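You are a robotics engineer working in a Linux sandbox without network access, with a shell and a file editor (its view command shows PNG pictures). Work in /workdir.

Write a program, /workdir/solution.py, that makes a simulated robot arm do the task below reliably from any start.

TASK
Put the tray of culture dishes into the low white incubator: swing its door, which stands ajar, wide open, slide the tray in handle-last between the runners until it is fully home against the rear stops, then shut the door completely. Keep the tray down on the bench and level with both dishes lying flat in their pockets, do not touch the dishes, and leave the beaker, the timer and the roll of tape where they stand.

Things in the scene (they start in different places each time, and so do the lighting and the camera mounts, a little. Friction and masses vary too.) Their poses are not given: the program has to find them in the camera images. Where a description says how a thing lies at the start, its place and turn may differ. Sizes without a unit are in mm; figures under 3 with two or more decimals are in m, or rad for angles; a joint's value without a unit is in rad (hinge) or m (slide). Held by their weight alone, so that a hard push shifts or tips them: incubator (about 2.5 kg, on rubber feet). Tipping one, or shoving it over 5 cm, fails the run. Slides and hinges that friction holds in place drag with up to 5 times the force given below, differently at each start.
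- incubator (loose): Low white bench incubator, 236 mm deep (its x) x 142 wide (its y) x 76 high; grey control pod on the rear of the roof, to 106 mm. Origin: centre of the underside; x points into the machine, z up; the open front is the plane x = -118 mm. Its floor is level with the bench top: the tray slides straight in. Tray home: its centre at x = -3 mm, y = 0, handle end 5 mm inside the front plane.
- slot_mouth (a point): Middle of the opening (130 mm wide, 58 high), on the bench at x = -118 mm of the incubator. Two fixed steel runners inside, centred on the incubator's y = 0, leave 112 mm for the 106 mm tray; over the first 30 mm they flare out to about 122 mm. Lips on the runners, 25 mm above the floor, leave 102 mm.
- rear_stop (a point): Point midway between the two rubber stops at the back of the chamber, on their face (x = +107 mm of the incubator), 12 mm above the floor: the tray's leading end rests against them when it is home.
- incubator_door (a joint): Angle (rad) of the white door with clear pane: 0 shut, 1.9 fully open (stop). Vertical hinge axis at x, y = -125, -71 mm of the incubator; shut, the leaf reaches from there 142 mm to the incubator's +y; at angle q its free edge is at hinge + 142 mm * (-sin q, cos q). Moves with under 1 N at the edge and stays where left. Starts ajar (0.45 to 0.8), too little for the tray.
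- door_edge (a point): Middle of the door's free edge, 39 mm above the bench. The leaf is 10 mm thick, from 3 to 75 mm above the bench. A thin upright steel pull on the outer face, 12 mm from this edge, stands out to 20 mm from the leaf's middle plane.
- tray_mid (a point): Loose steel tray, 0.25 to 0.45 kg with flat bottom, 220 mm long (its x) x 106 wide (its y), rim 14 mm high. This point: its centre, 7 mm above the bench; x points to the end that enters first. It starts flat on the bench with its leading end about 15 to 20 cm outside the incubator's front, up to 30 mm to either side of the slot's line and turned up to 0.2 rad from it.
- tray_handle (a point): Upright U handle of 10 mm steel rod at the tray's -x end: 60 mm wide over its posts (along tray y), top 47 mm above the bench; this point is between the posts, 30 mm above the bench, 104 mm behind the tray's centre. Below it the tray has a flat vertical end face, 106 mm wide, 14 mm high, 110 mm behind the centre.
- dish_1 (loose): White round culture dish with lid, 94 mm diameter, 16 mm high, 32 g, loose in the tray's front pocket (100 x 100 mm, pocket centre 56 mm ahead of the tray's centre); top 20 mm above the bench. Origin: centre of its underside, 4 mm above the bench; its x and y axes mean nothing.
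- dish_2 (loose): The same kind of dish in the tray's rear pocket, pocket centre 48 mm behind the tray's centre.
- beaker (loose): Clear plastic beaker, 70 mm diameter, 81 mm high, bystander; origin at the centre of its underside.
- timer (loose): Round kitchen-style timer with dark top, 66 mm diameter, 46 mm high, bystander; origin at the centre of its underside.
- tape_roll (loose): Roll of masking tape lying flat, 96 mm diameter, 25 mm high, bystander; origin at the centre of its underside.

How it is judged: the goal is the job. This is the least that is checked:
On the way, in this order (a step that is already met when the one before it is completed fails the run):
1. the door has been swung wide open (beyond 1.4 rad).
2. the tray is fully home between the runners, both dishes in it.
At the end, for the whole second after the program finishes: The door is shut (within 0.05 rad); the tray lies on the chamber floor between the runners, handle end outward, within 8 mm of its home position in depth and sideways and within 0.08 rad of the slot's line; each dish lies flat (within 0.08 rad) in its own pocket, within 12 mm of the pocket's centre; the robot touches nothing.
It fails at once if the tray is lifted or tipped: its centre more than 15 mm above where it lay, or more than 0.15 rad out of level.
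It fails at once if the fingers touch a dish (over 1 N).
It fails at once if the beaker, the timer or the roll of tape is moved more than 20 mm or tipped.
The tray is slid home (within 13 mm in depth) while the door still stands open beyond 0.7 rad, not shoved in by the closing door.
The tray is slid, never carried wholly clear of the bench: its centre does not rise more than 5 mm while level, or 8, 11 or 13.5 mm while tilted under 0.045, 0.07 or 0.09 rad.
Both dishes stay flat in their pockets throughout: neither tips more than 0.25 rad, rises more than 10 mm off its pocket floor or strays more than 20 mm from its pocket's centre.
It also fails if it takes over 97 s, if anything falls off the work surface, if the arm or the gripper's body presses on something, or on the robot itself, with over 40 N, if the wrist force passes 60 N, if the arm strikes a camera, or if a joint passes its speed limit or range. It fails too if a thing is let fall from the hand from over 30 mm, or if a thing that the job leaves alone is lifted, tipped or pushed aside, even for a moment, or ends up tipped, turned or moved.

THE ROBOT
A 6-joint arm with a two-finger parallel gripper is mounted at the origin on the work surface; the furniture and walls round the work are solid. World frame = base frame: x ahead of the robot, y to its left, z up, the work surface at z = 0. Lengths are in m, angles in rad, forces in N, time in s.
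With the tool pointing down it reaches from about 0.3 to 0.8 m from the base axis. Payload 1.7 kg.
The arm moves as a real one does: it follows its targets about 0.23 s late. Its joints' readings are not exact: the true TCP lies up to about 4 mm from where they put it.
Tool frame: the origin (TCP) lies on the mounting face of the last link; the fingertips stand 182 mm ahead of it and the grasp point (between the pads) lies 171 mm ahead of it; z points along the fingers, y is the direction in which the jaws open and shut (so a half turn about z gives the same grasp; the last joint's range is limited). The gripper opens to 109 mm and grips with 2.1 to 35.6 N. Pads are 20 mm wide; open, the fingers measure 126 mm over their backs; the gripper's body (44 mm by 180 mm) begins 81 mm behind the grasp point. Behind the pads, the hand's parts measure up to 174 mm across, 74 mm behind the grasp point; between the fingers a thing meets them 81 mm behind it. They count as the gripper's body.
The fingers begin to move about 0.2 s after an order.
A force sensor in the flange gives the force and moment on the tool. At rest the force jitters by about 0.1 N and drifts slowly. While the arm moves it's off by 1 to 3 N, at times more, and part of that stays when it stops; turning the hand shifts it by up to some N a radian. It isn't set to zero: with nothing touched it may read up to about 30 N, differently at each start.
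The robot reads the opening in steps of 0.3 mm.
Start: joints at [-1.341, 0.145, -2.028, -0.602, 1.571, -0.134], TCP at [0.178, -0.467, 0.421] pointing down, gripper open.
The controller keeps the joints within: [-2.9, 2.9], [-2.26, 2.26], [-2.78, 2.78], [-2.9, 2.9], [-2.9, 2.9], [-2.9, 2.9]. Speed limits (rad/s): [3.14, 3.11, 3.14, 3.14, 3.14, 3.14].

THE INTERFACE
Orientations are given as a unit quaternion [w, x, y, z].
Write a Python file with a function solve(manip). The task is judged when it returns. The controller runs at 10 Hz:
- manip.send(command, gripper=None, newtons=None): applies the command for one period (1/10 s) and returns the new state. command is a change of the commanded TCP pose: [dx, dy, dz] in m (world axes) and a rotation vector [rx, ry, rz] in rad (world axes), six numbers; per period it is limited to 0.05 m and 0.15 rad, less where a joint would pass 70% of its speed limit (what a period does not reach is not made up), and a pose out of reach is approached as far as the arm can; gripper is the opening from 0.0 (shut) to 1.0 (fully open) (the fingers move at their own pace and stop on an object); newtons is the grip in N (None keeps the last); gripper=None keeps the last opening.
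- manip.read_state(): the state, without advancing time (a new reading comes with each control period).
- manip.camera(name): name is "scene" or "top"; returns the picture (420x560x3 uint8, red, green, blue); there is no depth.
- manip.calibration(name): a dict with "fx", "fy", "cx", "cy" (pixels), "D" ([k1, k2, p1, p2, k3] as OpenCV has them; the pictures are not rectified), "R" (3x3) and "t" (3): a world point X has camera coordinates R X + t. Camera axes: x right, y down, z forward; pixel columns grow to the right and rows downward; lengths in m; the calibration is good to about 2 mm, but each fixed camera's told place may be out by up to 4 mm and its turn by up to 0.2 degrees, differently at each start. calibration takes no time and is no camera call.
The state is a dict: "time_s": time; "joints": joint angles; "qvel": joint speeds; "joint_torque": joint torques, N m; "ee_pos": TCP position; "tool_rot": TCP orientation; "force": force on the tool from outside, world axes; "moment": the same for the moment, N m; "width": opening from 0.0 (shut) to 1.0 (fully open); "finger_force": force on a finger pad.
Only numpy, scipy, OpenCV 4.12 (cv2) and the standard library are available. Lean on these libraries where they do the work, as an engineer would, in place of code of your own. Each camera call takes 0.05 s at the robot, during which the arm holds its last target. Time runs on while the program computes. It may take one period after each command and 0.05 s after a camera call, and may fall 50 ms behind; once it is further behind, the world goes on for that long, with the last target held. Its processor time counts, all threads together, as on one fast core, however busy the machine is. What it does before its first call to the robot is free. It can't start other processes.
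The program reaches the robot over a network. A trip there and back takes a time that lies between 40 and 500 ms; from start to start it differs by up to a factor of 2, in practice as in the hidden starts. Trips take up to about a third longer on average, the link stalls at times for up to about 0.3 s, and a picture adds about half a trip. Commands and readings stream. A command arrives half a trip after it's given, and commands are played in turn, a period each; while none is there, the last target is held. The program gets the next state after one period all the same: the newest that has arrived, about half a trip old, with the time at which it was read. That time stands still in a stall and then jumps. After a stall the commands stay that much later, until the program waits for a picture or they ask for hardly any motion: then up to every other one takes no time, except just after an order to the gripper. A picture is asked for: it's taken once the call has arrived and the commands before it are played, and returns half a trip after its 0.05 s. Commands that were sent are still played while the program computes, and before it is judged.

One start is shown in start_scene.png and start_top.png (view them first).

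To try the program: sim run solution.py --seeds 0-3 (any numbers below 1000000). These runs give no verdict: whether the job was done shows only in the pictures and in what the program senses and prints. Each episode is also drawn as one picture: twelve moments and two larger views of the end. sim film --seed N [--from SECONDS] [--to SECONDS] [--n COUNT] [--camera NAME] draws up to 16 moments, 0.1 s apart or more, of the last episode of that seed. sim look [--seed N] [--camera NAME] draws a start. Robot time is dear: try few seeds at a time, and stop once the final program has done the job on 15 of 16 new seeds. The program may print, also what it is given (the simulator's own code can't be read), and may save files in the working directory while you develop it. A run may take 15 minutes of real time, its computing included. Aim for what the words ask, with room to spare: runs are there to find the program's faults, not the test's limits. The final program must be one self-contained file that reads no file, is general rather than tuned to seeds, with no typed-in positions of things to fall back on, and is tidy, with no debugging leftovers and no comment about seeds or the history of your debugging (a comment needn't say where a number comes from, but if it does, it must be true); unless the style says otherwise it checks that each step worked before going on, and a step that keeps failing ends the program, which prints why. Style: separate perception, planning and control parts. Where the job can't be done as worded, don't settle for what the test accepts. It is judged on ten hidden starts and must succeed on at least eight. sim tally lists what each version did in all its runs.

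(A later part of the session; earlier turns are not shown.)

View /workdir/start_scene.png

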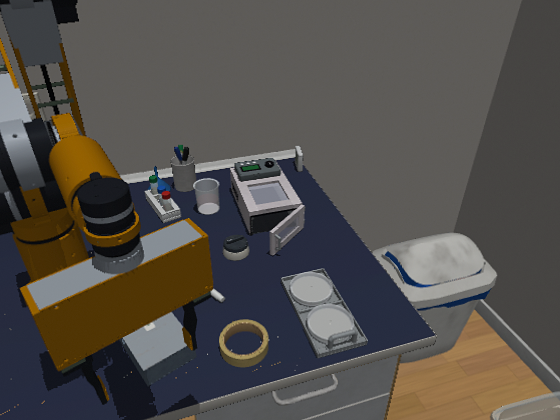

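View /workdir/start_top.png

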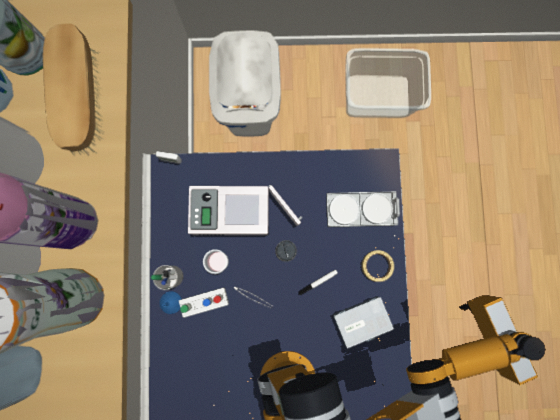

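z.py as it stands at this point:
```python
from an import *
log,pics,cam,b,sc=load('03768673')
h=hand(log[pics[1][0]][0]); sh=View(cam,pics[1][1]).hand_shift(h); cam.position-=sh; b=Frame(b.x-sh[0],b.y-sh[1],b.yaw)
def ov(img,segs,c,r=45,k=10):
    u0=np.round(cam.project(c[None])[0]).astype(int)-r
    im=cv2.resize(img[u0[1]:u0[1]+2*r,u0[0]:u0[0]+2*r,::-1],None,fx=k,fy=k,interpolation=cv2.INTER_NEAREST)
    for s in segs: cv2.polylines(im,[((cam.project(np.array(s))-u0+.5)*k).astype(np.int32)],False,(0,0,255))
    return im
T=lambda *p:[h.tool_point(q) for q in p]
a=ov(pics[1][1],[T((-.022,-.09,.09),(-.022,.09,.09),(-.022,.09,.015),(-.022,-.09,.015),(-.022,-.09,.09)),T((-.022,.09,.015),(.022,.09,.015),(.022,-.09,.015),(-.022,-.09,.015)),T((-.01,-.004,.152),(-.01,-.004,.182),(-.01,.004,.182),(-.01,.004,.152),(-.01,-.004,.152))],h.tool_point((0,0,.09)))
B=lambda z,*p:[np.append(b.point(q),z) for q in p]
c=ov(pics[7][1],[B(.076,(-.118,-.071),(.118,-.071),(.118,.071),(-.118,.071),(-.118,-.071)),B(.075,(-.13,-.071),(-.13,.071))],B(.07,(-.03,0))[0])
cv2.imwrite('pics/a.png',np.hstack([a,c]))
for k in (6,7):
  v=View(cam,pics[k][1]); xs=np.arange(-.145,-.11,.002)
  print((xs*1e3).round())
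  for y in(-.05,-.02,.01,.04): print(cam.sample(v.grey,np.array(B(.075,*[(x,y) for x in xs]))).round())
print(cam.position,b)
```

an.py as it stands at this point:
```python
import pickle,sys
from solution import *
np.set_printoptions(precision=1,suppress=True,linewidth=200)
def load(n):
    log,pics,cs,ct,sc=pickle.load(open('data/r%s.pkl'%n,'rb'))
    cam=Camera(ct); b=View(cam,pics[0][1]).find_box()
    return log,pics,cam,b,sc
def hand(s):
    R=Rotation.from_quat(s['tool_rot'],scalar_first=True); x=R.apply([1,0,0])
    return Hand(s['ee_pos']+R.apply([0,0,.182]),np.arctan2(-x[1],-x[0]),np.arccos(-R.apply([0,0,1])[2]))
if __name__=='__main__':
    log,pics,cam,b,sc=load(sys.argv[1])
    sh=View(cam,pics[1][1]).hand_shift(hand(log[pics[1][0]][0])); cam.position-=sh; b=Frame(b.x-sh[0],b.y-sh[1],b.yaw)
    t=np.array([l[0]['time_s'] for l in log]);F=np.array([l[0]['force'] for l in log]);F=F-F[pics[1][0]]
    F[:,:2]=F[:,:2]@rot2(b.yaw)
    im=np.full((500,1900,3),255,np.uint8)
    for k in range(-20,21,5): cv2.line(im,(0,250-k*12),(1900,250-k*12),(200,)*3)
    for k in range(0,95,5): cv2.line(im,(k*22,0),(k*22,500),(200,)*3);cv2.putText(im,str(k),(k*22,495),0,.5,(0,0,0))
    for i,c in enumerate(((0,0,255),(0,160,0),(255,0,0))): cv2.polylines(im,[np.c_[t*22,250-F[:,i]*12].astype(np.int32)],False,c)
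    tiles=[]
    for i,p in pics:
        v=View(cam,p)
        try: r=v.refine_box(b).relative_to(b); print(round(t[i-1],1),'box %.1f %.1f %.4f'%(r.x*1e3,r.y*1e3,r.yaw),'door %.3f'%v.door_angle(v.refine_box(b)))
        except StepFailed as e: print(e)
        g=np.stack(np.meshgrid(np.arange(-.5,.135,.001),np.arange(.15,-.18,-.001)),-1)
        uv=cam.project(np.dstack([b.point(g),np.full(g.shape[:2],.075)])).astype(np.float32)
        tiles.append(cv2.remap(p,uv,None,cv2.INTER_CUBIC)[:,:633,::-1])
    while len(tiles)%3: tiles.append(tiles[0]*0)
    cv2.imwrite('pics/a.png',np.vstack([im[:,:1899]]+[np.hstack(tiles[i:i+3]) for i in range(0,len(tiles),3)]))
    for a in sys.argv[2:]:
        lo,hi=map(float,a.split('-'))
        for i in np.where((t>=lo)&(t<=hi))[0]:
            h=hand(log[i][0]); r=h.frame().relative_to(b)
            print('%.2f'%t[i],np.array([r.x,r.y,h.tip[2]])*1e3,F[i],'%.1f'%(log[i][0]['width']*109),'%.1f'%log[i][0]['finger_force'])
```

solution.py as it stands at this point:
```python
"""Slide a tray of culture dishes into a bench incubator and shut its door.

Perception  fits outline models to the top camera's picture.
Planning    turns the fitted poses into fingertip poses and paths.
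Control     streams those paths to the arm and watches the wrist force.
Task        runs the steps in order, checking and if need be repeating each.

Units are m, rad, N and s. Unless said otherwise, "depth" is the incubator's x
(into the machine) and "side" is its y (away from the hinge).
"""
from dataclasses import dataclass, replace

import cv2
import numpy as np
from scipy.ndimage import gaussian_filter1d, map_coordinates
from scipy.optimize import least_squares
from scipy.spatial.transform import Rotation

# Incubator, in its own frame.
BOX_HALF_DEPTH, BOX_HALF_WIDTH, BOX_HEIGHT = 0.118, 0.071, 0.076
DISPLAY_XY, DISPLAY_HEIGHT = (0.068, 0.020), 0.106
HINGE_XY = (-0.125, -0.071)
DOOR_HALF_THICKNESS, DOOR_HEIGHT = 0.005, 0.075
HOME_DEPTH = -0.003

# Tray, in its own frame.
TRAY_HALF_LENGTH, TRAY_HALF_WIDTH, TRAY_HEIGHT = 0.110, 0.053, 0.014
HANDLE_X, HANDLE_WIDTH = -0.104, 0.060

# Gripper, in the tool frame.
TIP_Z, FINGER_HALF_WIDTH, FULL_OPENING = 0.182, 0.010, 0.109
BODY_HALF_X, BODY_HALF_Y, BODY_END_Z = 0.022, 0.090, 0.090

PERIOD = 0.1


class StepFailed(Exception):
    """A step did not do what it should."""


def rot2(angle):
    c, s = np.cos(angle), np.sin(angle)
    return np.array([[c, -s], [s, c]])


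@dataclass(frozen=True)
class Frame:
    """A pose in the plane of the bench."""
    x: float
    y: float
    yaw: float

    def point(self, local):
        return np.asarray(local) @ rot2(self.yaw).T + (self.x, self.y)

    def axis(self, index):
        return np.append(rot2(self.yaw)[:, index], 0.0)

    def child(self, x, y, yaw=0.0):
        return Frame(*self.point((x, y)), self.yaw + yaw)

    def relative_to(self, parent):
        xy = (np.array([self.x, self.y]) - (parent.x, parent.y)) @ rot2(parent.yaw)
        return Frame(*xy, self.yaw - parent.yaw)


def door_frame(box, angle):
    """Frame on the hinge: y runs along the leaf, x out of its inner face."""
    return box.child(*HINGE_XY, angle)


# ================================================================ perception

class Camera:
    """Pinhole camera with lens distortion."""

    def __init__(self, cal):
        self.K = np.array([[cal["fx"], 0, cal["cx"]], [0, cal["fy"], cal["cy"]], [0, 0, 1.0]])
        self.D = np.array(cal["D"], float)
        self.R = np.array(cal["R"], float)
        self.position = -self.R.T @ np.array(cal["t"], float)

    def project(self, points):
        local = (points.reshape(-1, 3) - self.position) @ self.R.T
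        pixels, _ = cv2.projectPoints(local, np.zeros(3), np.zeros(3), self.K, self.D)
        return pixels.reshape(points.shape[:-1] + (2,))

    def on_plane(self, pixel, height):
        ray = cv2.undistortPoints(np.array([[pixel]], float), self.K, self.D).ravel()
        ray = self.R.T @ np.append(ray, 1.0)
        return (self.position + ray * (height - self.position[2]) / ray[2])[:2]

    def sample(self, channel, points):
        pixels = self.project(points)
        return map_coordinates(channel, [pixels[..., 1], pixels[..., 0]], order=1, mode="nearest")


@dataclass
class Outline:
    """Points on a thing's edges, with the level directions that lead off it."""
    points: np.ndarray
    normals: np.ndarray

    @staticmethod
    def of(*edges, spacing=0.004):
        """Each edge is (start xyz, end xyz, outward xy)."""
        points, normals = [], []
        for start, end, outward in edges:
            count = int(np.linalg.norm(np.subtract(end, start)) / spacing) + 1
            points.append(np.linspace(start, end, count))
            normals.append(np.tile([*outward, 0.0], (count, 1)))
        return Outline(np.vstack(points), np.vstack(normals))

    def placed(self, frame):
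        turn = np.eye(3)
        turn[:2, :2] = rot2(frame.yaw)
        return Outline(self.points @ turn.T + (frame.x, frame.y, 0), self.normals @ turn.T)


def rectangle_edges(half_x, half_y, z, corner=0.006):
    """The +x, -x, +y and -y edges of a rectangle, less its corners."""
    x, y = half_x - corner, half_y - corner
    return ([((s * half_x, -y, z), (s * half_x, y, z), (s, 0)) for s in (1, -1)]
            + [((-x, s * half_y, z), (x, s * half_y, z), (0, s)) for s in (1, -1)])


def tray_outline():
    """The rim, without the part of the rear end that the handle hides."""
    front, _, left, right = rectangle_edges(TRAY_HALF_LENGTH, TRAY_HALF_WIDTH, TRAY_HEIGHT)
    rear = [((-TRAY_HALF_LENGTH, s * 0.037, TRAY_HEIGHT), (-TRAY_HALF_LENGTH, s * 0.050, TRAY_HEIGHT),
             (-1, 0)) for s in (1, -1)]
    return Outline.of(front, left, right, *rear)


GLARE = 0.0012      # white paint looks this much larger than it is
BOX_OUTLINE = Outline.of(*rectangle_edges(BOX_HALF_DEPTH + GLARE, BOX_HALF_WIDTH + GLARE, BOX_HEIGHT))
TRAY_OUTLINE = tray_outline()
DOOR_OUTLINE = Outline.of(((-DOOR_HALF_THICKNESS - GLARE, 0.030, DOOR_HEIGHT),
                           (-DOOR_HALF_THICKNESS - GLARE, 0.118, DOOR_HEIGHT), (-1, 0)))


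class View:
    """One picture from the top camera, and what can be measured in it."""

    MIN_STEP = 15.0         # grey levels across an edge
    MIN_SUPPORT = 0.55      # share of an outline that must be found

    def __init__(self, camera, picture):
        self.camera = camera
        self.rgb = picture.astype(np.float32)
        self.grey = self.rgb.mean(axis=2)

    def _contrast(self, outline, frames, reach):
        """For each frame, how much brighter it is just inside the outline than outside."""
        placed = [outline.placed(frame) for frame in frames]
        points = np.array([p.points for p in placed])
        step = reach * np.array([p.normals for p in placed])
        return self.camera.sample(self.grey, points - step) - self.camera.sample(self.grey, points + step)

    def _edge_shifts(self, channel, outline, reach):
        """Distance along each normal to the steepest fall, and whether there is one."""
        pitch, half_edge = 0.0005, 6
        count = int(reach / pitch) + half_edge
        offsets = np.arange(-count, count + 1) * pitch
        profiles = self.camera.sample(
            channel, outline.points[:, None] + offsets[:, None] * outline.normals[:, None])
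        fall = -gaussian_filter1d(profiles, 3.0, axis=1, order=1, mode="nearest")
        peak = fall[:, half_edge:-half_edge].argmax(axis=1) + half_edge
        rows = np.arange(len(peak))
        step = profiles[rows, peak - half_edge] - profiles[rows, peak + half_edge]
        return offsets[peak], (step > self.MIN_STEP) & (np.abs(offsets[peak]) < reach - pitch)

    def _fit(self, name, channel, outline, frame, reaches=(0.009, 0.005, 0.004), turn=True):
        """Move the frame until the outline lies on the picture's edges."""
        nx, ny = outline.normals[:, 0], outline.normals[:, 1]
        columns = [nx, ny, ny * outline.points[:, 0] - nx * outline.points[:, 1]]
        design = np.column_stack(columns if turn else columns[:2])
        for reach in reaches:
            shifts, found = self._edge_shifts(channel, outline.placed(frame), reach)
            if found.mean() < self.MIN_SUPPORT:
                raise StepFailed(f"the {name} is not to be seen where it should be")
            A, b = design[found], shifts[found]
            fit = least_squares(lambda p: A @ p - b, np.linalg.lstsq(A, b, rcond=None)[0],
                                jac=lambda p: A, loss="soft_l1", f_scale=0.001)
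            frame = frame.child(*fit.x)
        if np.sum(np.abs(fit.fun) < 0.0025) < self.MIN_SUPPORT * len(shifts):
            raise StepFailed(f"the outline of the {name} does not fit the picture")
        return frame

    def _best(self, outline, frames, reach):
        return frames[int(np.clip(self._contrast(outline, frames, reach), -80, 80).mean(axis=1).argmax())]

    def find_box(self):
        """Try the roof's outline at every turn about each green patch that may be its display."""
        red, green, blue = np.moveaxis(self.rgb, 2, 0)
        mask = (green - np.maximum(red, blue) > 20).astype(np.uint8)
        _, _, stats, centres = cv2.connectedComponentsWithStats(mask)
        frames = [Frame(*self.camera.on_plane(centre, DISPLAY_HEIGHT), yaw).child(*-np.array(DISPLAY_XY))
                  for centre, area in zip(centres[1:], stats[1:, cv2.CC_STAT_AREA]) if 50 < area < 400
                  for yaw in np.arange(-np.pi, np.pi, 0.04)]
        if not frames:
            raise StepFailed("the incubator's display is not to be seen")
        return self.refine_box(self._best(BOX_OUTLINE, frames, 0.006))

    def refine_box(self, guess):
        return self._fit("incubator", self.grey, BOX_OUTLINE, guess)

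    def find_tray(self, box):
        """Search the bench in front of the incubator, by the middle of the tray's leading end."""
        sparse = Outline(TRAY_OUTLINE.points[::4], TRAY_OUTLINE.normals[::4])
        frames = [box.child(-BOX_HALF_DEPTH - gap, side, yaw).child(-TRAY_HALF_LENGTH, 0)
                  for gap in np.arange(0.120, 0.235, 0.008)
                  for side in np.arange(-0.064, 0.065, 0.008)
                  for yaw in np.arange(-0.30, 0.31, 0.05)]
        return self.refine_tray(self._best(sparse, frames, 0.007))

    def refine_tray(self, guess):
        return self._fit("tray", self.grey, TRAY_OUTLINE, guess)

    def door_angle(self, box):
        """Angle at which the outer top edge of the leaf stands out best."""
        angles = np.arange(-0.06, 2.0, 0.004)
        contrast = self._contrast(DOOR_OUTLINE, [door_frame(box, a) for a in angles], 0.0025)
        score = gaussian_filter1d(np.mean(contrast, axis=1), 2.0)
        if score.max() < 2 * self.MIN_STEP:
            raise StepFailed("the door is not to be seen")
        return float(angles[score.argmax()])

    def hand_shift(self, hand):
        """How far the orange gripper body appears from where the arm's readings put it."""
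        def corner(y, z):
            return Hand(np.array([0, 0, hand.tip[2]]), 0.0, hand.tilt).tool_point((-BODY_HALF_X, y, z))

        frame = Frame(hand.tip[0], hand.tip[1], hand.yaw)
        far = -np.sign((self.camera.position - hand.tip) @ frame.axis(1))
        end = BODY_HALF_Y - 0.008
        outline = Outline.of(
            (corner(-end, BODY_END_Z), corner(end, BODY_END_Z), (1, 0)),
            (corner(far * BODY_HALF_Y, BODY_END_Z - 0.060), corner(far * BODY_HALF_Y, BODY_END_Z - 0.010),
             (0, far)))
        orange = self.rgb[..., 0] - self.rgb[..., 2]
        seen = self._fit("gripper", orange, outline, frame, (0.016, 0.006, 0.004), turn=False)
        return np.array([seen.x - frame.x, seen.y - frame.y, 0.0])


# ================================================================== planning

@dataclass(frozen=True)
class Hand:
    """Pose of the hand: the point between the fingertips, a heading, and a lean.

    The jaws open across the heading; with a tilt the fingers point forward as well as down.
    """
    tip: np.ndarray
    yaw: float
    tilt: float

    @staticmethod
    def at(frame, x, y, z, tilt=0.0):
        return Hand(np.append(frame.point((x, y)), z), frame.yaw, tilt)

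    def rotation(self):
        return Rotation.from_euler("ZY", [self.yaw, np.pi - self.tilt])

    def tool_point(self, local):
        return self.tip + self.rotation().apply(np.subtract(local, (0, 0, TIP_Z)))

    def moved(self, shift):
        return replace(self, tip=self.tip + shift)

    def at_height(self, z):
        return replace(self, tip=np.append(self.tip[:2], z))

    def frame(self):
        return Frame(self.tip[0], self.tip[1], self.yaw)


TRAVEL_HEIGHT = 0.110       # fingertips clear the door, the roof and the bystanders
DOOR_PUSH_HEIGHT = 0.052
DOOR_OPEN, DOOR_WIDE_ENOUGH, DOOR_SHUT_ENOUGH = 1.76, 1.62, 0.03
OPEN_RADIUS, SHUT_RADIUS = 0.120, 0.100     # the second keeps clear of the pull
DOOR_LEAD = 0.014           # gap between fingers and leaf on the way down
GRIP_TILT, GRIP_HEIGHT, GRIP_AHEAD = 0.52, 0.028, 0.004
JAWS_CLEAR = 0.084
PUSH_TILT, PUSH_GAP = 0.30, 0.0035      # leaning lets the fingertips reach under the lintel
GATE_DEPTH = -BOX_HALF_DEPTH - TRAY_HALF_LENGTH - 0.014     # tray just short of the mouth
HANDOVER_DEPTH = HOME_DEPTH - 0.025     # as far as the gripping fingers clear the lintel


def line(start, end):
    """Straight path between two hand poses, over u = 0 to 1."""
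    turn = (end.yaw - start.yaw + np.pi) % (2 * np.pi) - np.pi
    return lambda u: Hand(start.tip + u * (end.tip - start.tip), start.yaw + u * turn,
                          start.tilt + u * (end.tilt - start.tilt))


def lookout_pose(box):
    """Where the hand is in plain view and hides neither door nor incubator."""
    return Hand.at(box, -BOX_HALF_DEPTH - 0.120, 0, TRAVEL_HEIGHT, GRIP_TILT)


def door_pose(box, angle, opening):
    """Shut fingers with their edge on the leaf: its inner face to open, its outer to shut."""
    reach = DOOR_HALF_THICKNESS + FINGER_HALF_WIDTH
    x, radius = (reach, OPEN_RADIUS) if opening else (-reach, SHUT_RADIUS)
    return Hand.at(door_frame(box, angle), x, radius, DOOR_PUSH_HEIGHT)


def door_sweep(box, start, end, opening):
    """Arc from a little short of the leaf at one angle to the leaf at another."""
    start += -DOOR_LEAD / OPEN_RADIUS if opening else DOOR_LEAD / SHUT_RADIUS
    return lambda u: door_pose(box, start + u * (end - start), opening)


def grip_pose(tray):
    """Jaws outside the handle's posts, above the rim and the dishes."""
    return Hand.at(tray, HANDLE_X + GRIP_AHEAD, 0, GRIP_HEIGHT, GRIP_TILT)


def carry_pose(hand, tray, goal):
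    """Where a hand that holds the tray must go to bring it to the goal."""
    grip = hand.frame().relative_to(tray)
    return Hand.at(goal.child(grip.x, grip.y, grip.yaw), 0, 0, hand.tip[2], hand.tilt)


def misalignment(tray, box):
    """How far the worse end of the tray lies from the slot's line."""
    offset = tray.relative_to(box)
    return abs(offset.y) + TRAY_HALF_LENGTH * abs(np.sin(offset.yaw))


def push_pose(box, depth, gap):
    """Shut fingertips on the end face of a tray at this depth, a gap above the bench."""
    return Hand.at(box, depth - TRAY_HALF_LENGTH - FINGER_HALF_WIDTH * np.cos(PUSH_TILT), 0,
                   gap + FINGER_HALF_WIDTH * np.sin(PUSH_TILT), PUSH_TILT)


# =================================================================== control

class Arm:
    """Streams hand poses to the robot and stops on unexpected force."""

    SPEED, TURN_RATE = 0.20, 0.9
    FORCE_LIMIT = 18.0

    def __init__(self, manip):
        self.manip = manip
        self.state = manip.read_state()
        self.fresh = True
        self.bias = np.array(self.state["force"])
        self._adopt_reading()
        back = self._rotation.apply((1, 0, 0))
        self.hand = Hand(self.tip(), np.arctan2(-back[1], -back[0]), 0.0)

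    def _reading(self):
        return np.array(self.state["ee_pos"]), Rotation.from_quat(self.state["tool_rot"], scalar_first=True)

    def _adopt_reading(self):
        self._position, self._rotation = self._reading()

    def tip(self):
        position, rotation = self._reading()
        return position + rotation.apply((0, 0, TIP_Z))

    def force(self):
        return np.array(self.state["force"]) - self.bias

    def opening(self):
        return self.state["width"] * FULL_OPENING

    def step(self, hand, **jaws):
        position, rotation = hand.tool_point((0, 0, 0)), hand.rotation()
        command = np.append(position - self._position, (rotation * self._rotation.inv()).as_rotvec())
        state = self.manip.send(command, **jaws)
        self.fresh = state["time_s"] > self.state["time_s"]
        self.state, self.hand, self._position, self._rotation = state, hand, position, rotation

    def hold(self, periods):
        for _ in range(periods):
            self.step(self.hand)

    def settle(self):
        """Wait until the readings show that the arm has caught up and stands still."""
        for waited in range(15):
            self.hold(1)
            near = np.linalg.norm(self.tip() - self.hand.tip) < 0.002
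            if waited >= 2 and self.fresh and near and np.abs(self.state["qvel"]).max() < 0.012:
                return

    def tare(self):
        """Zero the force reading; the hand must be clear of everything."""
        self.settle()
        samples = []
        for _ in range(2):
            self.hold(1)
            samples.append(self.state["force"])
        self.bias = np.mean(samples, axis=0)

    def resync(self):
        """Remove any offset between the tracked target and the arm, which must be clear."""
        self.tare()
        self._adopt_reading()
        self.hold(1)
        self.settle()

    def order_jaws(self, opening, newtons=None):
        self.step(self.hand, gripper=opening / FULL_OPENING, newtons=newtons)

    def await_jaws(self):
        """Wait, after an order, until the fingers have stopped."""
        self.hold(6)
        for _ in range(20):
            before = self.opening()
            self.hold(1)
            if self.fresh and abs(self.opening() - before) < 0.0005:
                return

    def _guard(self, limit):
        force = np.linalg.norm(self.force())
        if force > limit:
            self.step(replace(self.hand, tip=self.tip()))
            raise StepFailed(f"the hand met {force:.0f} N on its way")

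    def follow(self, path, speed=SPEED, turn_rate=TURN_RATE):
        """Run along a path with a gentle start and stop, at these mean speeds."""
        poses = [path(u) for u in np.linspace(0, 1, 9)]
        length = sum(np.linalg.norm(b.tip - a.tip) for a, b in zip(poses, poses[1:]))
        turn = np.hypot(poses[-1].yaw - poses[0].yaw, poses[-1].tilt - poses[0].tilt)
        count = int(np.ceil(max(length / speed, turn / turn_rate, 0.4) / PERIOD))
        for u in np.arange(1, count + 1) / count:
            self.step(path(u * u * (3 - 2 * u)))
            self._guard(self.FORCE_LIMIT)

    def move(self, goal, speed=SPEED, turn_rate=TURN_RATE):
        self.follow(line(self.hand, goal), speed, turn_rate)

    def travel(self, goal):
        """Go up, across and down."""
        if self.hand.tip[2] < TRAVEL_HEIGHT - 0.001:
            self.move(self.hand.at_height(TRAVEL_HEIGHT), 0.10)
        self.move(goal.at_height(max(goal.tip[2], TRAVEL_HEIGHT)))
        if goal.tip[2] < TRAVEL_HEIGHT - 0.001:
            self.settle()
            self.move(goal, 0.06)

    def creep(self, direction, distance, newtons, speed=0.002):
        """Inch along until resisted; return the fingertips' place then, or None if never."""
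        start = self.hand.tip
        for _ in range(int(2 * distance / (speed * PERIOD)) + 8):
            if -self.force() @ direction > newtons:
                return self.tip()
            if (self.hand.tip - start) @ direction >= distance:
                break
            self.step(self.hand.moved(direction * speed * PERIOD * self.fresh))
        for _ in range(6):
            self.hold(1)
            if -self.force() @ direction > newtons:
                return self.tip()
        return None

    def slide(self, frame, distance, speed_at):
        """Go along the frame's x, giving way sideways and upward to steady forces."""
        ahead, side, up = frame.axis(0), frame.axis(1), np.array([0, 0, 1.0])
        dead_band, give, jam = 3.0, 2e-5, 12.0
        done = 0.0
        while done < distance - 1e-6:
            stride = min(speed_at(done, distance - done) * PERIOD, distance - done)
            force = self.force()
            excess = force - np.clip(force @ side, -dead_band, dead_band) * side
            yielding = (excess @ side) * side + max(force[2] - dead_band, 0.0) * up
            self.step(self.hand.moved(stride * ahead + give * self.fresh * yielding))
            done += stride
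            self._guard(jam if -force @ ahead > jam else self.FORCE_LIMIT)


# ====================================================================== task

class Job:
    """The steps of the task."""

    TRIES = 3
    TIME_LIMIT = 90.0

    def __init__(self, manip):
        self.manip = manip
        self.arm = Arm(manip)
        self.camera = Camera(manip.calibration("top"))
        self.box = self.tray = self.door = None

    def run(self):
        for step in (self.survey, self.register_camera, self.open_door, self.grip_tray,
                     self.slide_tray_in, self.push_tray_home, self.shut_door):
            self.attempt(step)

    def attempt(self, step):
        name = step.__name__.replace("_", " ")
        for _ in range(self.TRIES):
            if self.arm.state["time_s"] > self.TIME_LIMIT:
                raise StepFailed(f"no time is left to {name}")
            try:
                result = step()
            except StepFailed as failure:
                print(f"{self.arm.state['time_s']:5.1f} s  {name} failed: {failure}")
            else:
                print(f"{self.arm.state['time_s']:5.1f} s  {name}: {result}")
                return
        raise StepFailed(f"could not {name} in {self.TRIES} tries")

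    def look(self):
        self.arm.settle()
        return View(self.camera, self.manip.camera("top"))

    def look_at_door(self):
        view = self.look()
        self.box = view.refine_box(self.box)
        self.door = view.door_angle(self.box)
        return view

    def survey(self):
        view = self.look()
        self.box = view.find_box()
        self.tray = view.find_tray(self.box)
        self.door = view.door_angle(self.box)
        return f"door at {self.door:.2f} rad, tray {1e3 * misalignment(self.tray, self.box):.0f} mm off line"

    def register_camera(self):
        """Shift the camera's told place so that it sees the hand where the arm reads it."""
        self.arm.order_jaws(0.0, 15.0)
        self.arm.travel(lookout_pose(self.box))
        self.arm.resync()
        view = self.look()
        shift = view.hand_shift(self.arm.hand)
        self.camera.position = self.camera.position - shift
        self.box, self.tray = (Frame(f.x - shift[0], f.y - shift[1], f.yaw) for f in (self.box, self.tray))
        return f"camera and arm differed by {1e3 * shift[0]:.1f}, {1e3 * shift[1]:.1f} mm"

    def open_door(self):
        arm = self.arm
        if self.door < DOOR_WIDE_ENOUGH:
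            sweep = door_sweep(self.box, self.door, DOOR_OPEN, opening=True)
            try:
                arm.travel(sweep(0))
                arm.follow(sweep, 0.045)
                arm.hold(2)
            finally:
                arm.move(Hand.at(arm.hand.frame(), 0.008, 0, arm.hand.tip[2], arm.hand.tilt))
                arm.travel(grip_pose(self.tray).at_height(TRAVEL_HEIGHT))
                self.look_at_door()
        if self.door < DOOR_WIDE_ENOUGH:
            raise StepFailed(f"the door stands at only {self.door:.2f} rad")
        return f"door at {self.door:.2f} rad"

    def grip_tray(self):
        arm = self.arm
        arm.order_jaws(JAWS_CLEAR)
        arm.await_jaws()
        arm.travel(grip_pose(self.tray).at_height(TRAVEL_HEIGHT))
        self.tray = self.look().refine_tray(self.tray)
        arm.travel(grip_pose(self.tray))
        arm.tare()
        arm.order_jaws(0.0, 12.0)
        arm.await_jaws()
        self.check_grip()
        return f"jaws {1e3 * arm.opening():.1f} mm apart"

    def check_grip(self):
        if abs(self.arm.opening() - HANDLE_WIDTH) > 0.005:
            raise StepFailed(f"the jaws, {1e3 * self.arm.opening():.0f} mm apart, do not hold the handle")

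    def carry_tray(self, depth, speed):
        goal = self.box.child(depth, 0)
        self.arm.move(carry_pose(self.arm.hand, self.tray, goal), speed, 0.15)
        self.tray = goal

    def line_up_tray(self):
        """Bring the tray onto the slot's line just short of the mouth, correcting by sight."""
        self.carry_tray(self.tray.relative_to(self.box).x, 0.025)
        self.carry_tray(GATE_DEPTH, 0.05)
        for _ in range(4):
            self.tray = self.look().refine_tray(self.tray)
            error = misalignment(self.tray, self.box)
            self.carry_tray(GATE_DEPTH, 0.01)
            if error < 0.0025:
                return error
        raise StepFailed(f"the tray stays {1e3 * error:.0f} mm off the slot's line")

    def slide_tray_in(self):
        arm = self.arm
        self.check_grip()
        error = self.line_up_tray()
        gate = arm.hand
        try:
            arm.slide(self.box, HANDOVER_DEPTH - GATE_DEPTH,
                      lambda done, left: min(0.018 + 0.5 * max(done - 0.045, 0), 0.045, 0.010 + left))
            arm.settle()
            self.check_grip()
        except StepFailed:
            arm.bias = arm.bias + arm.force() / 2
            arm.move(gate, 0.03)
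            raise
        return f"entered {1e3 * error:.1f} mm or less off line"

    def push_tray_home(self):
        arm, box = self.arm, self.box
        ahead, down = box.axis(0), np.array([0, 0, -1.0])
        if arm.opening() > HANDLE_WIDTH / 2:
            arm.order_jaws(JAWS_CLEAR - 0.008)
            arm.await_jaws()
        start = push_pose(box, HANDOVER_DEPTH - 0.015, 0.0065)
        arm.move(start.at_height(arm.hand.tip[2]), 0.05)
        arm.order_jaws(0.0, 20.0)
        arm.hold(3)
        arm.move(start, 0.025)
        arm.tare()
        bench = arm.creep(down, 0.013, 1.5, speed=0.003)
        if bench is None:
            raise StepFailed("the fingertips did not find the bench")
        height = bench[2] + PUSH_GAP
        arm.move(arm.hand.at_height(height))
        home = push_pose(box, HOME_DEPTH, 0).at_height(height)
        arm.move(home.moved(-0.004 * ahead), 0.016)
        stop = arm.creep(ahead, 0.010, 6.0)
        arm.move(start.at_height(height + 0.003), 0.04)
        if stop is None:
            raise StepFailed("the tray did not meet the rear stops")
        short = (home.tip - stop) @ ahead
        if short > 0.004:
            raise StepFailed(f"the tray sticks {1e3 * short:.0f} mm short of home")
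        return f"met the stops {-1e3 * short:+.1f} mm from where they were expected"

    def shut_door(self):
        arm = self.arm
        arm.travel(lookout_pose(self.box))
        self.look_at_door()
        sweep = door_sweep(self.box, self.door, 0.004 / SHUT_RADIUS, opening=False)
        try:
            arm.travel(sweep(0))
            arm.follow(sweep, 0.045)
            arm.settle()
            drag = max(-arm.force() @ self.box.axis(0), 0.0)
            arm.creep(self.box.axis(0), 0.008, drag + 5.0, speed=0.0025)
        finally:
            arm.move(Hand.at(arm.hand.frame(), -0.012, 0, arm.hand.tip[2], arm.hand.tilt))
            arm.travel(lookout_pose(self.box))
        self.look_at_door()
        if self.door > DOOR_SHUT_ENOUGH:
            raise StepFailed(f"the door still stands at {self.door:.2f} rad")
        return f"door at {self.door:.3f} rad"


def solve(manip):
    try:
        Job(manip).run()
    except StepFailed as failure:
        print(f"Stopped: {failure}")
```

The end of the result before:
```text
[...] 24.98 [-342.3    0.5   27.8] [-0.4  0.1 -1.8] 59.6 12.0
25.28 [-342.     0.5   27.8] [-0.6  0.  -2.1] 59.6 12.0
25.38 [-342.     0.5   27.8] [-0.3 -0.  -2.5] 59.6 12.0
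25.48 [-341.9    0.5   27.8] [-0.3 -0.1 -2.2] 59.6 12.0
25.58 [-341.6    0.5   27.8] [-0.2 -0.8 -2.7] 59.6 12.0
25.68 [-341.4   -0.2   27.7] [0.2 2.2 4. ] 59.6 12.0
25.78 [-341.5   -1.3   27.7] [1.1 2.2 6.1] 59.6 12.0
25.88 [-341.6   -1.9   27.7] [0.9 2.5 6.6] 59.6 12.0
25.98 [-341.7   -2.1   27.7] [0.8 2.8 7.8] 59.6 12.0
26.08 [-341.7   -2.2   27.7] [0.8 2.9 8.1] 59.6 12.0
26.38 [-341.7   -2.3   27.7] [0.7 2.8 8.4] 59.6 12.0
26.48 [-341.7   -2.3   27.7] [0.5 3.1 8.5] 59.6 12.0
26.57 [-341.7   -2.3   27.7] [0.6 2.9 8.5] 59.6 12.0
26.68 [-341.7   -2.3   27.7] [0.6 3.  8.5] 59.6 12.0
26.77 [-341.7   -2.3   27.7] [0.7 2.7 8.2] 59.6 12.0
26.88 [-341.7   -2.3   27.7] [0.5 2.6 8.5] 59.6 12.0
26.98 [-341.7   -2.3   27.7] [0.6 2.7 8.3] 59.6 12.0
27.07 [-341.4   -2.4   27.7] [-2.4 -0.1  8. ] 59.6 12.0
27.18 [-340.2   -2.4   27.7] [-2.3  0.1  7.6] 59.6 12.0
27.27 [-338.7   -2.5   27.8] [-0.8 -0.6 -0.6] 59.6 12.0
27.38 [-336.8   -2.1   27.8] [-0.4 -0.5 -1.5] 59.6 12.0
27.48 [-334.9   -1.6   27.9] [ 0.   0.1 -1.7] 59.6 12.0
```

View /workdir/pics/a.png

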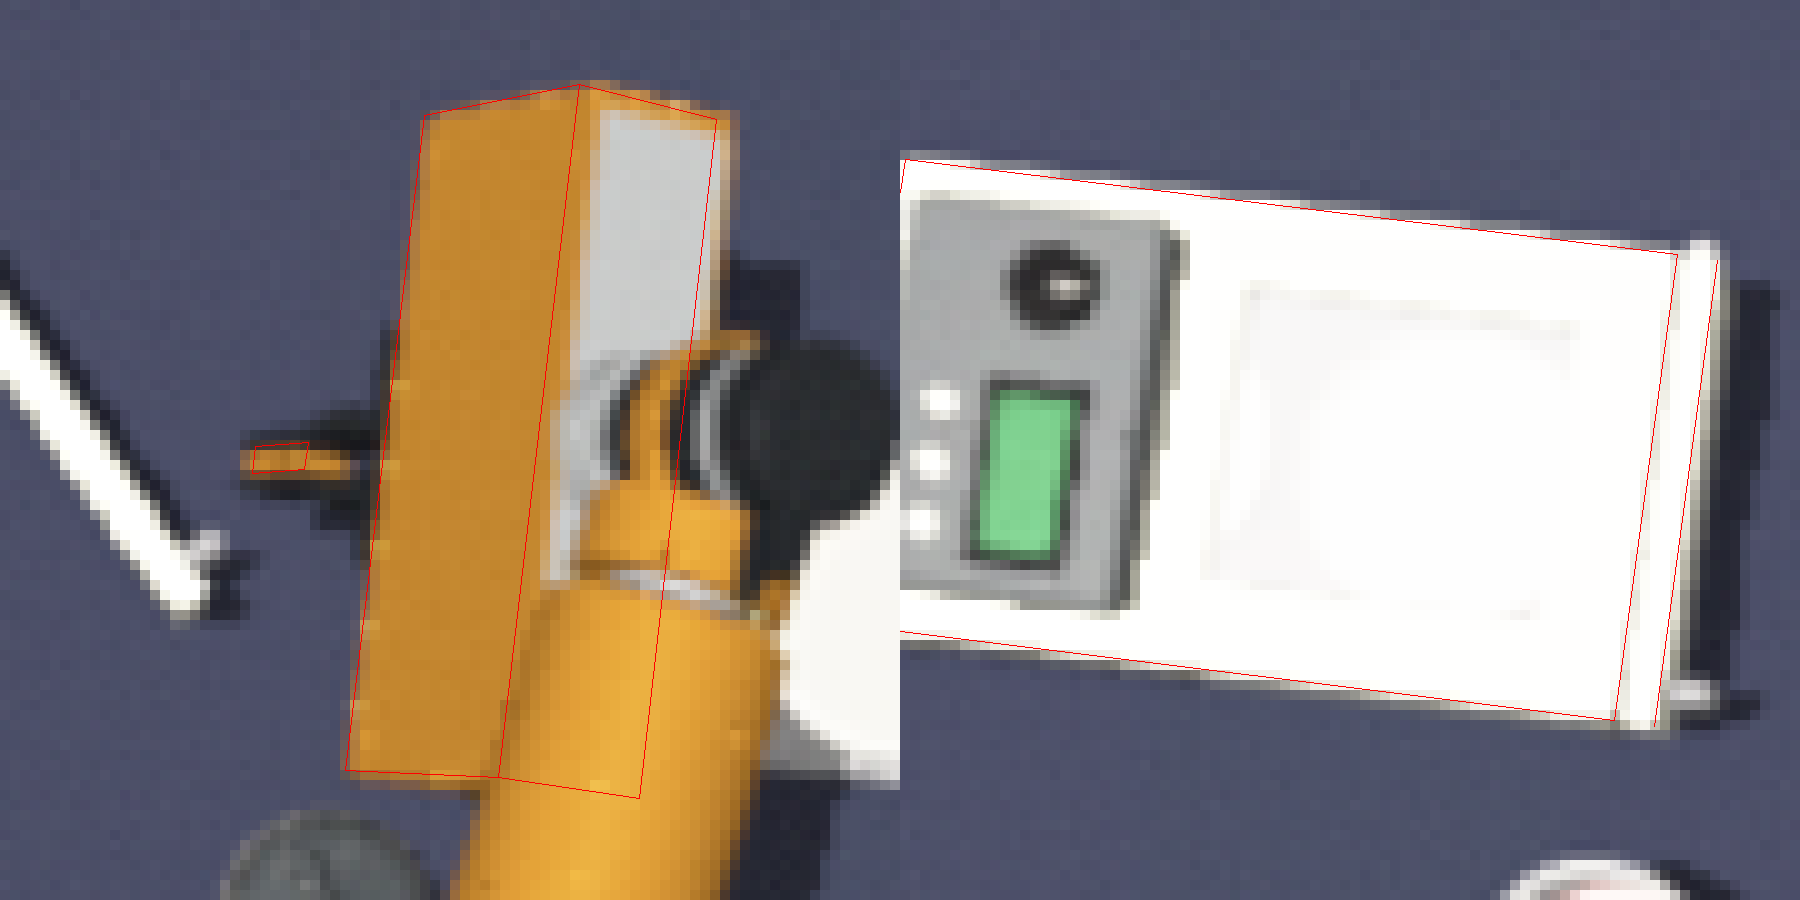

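```bash
cd /workdir; python3 - <<'E'
s=open('solution.py').read()
def rep(a,b):
    global s
    assert s.count(a)==1,(s.count(a),a)
    s=s.replace(a,b)
def between(a,b,new):
    global s
    i=s.index(a); j=s.index(b,i); s=s[:i]+new+s[j:]
rep("from dataclasses","from collections import deque\nfrom dataclasses")
rep("BODY_HALF_X, BODY_HALF_Y, BODY_END_Z = 0.022, 0.090, 0.090","SHELL_HALF_X, SHELL_HALF_Y, SHELL_END_Z = 0.022, 0.088, 0.083    # the orange part of its body")
s=s.replace("BODY_HALF_","SHELL_HALF_").replace("BODY_END_Z","SHELL_END_Z")
between("BOX_OUTLINE =","class View",'''BOX_EDGES = rectangle_edges(BOX_HALF_DEPTH + GLARE, BOX_HALF_WIDTH + GLARE, BOX_HEIGHT)
BOX_OUTLINE = Outline.of(*BOX_EDGES)
BOX_OUTLINE_LESS_FRONT = Outline.of(BOX_EDGES[0], *BOX_EDGES[2:])
TRAY_OUTLINE = tray_outline()
DOOR_OUTLINE = Outline.of(((-DOOR_HALF_THICKNESS - GLARE, 0.014, DOOR_HEIGHT),
                           (-DOOR_HALF_THICKNESS - GLARE, 0.120, DOOR_HEIGHT), (-1, 0)), spacing=0.002)


''')
between("        return self.refine_box(self._best","    def find_tray",'''        return self._fit("incubator", self.grey, BOX_OUTLINE, self._best(BOX_OUTLINE, frames, 0.006))

    def track_box(self, guess):
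        """Follow the incubator while the tray or the shut door masks its front edge."""
        return self._fit("incubator", self.grey, BOX_OUTLINE_LESS_FRONT, guess)

''')
between("    def door_angle","    def hand_shift",'''    def door_angle(self, box):
        """Direction of the leaf's outer top edge; a lit face may shift that edge but not turn it."""
        frames = [door_frame(box, angle) for angle in np.arange(-0.08, 2.0, 0.02)]
        leaf = self._fit("door", self.grey, DOOR_OUTLINE, self._best(DOOR_OUTLINE, frames, 0.004))
        return leaf.yaw - box.yaw

''')
rep("OPEN_RADIUS, SHUT_RADIUS = 0.120, 0.100","OPEN_RADIUS, SHUT_RADIUS = 0.124, 0.106")
rep("HANDOVER_DEPTH = HOME","ENTERED_DEPTH = GATE_DEPTH + 0.055      # leading end past the flare of the runners\nHANDOVER_DEPTH = HOME")
rep('''    FORCE_LIMIT = 18.0
''','''    FORCE_LIMIT = 22.0
    JAM_FORCE = 6.5         # less than it takes to shove the incubator
''')
rep('''        self.fresh = True
''','''        self.fresh = True
        self.recent = deque([self.state], maxlen=12)
''')
rep('''position, rotation

    def hold''','''position, rotation
        self.recent.append(state)

    def hold''')
between("    def _guard","    def move(",'''    def _halt(self, reason):
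        self.step(replace(self.hand, tip=self.tip()))
        raise StepFailed(reason)

    def _guarded_step(self, hand):
        self.step(hand)
        force = np.linalg.norm(self.force())
        if force > self.FORCE_LIMIT:
            self._halt(f"the hand met {force:.0f} N on its way")

    @staticmethod
    def _paced(path, speed, turn_rate):
        """One pose per period along a path, with a gentle start and stop, at these mean speeds."""
        poses = [path(u) for u in np.linspace(0, 1, 9)]
        length = sum(np.linalg.norm(b.tip - a.tip) for a, b in zip(poses, poses[1:]))
        turn = np.hypot(poses[-1].yaw - poses[0].yaw, poses[-1].tilt - poses[0].tilt)
        count = int(np.ceil(max(length / speed, turn / turn_rate, 0.4) / PERIOD))
        return [path(u * u * (3 - 2 * u)) for u in np.arange(1, count + 1) / count]

    def follow(self, path, speed=SPEED, turn_rate=TURN_RATE):
        for hand in self._paced(path, speed, turn_rate):
            self._guarded_step(hand)

''')
between("    def creep","# ======",'''    def creep(self, direction, distance, newtons, speed=0.002):
        """Inch along until the resistance rises; return the fingertips' place then, or None.

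        The pad reading is the mean of two fingers and does not drift, so it gets the lower
        threshold; the wrist reading covers contacts off the pads.
        """
        def resistance(state):
            return np.array([2 * state["finger_force"], -0.5 * np.dot(state["force"], direction)])

        threshold = np.median([resistance(state) for state in self.recent], axis=0) + newtons
        gone, waits = 0.0, 0
        while waits < 15:
            if np.any(resistance(self.state) > threshold):
                return self.tip()
            stride = speed * PERIOD if self.fresh and gone < distance else 0.0
            self._guarded_step(self.hand.moved(stride * direction))
            gone += stride
            waits = 0 if stride else waits + 1
        return None

    def slide(self, goal, speed, guided=False):
        """Move a held thing over the bench, bearing down lightly; if guided, give way sideways."""
        give, bench_friction = 2e-5, 0.3
        ahead, side, up = goal.frame().axis(0), goal.frame().axis(1), np.array([0, 0, 1.0])
        offset, jammed = np.zeros(3), 0
        for hand in self._paced(line(self.hand, goal), speed, turn_rate=0.15):
            self._guarded_step(hand.moved(offset))
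            if not self.fresh:
                continue
            drag, lateral, support = -self.force() @ ahead, self.force() @ side, self.force()[2]
            offset += give * (support - np.clip(support, 0.5, 4.0)) * up
            offset[2] = np.clip(offset[2], -0.002, 0.002)
            if guided:
                offset += give * (lateral - np.clip(lateral, -2.5, 2.5)) * side
            jammed = jammed + 1 if drag - bench_friction * max(support, 0) > self.JAM_FORCE else 0
            if jammed >= 3:
                self._halt(f"the tray jammed at {drag:.0f} N")


''')
rep("TIME_LIMIT = 90.0","LAST_START = 82.0       # a step begun later could overrun the time allowed")
rep("self.TIME_LIMIT","self.LAST_START")
between("    def look_at_door","    def survey",'''    def look_at_door(self, ajar=True):
        view = self.look()
        self.box = view.find_box() if ajar else view.track_box(self.box)
        self.door = view.door_angle(self.box)

''')
rep("arm.order_jaws(0.0, 12.0)","arm.order_jaws(0.0, 9.0)")
between("    def carry_tray","    def push_tray_home",'''    def carry_tray(self, depth, speed, guided=False):
        goal = self.box.child(depth, 0)
        self.arm.slide(carry_pose(self.arm.hand, self.tray, goal), speed, guided)
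        self.tray = goal

    def line_up_tray(self):
        """Bring the tray onto the slot's line just short of the mouth, correcting by sight."""
        self.check_grip()
        if self.tray.relative_to(self.box).x < GATE_DEPTH - 0.02:
            self.carry_tray(self.tray.relative_to(self.box).x, 0.02)
        self.carry_tray(GATE_DEPTH, 0.045)
        for _ in range(4):
            view = self.look()
            self.box, self.tray = view.find_box(), view.refine_tray(self.tray)
            error = misalignment(self.tray, self.box)
            self.carry_tray(GATE_DEPTH, 0.01)
            if error < 0.003:
                return error
        raise StepFailed(f"the tray stays {1e3 * error:.0f} mm off the slot's line")

    def slide_tray_in(self):
        arm = self.arm
        error = self.line_up_tray()
        gate = arm.hand, self.tray
        try:
            for depth, speed in ((ENTERED_DEPTH, 0.018), (HANDOVER_DEPTH, 0.035)):
                self.carry_tray(depth, speed, guided=True)
                moved = self.look().track_box(self.box).relative_to(self.box)
                if np.hypot(moved.x, moved.y) > 0.004:
                    raise StepFailed("the tray shoved the incubator")
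            self.check_grip()
        except StepFailed:
            arm.slide(gate[0], 0.035, guided=True)
            self.tray = gate[1]
            raise
        return f"last correction before entering {1e3 * error:.1f} mm"

''')
rep("arm.creep(down, 0.013, 1.5, speed=0.003)","arm.creep(down, 0.013, 1.0, speed=0.003)")
rep("stop = arm.creep(ahead, 0.010, 6.0)","stop = arm.creep(ahead, 0.010, 2.5)")
rep("PUSH_TILT, PUSH_GAP = 0.30, 0.0035 ","PUSH_TILT, PUSH_GAP = 0.30, 0.0030 ")
rep('''        arm.travel(lookout_pose(self.box))
        self.look_at_door()
        sweep''','''        if self.door > DOOR_WIDE_ENOUGH:
            arm.travel(lookout_pose(self.box))
            self.look_at_door()
        sweep''')
rep('''            arm.settle()
            drag = max(-arm.force() @ self.box.axis(0), 0.0)
            arm.creep(self.box.axis(0), 0.008, drag + 5.0, speed=0.0025)
''','''            arm.creep(self.box.axis(0), 0.010, 2.0)
''')
rep('''        self.look_at_door()
        if self.door > DOOR_SHUT''','''            self.look_at_door(ajar=False)
        if self.door > DOOR_SHUT''')
open('solution.py','w').write(s)
E
sed -i 's/v.refine_box(b)/v.track_box(b)/g' an.py
cat > z.py <<'E'
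from an import *
import glob
print(*['%.3f'%(lambda v:v.door_angle(v.find_box()))(View(Camera(d['cal_top']),d['top'])) for d in (pickle.load(open(f,'rb')) for f in sorted(glob.glob('data/p*.pkl')))])
E
python3 z.py; python3 an.py 03768673;  cat solution.py wrap.py > dev.py && sim run dev.py --seeds 1-3
```

```text
0.797 0.573 0.552 0.643 0.503 0.559 0.756 0.652 0.469 0.477 0.702 0.650 0.737 0.652 0.678 0.479
0.2 box 0.6 0.0 0.0001 door 0.738
5.4 box 0.6 0.0 -0.0001 door 0.738
15.3 box 0.6 0.0 -0.0001 door 1.745
17.3 box 0.6 0.0 -0.0000 door 1.745
25.0 box 0.6 0.0 -0.0001 door 1.746
26.1 box 0.6 0.0 0.0001 door 1.745
47.0 box 0.6 0.0 -0.0000 door 1.745
58.7 box 0.6 0.0 0.0000 door 0.007
59.6 box 0.6 0.0 -0.0002 door 0.007
70.4 box 7.2 -1.2 -0.0009 door -0.014
71.5 box 7.1 -1.2 -0.0007 door 0.008
79.2 box 7.6 -1.5 0.0006 door 0.011
seed 1: ran (64.27 s, 0.23 s of it while the program computed)
  peaks (forces smoothed over 0.04 s; joint_speed as a share of its limit): {'wrist_N': 11.72, 'joint_speed': 0.33}
  printed:
      0.3 s  survey: door at 0.56 rad, tray 21 mm off line
      5.2 s  register camera: camera and arm differed by -1.6, 2.3 mm
     15.4 s  open door: door at 1.75 rad
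     21.2 s  grip tray: jaws 59.6 mm apart
     35.2 s  slide tray in: last correction before entering 1.5 mm
     47.3 s  push tray home: met the stops +0.5 mm from where they were expected
     62.6 s  shut door: door at 0.006 rad
    log 02885199
seed 2: ran (63.71 s, 0.23 s of it while the program computed)
  peaks (forces smoothed over 0.04 s; joint_speed as a share of its limit): {'wrist_N': 14.54, 'joint_speed': 0.32}
  printed:
      0.3 s  survey: door at 0.66 rad, tray 29 mm off line
      5.2 s  register camera: camera and arm differed by 6.6, -1.4 mm
     15.3 s  open door: door at 1.74 rad
     21.0 s  grip tray: jaws 59.6 mm apart
     35.5 s  slide tray in: last correction before entering 2.6 mm
     47.3 s  push tray home: met the stops -0.0 mm from where they were expected
     62.1 s  shut door: door at 0.004 rad
    log 04135344
seed 3: ran (66.22 s, 0.31 s of it while the program computed)
  peaks (forces smoothed over 0.04 s; joint_speed as a share of its limit): {'wrist_N': 15.04, 'joint_speed': 0.33}
  printed:
      0.3 s  survey: door at 0.48 rad, tray 11 mm off line
      5.2 s  register camera: camera and arm differed by 2.2, -5.1 mm
     15.5 s  open door: door at 1.75 rad
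     21.2 s  grip tray: jaws 59.6 mm apart
     37.0 s  slide tray in: last correction before entering 0.8 mm
     49.2 s  push tray home: met the stops +1.0 mm from where they were expected
     64.6 s  shut door: door at 0.005 rad
    log 03456147
seed 1 drawn, picture: /workdir/pics/film_25_1.png
seed 2 drawn, picture: /workdir/pics/film_25_2.png
seed 3 drawn, picture: /workdir/pics/film_25_3.png
3 run
```

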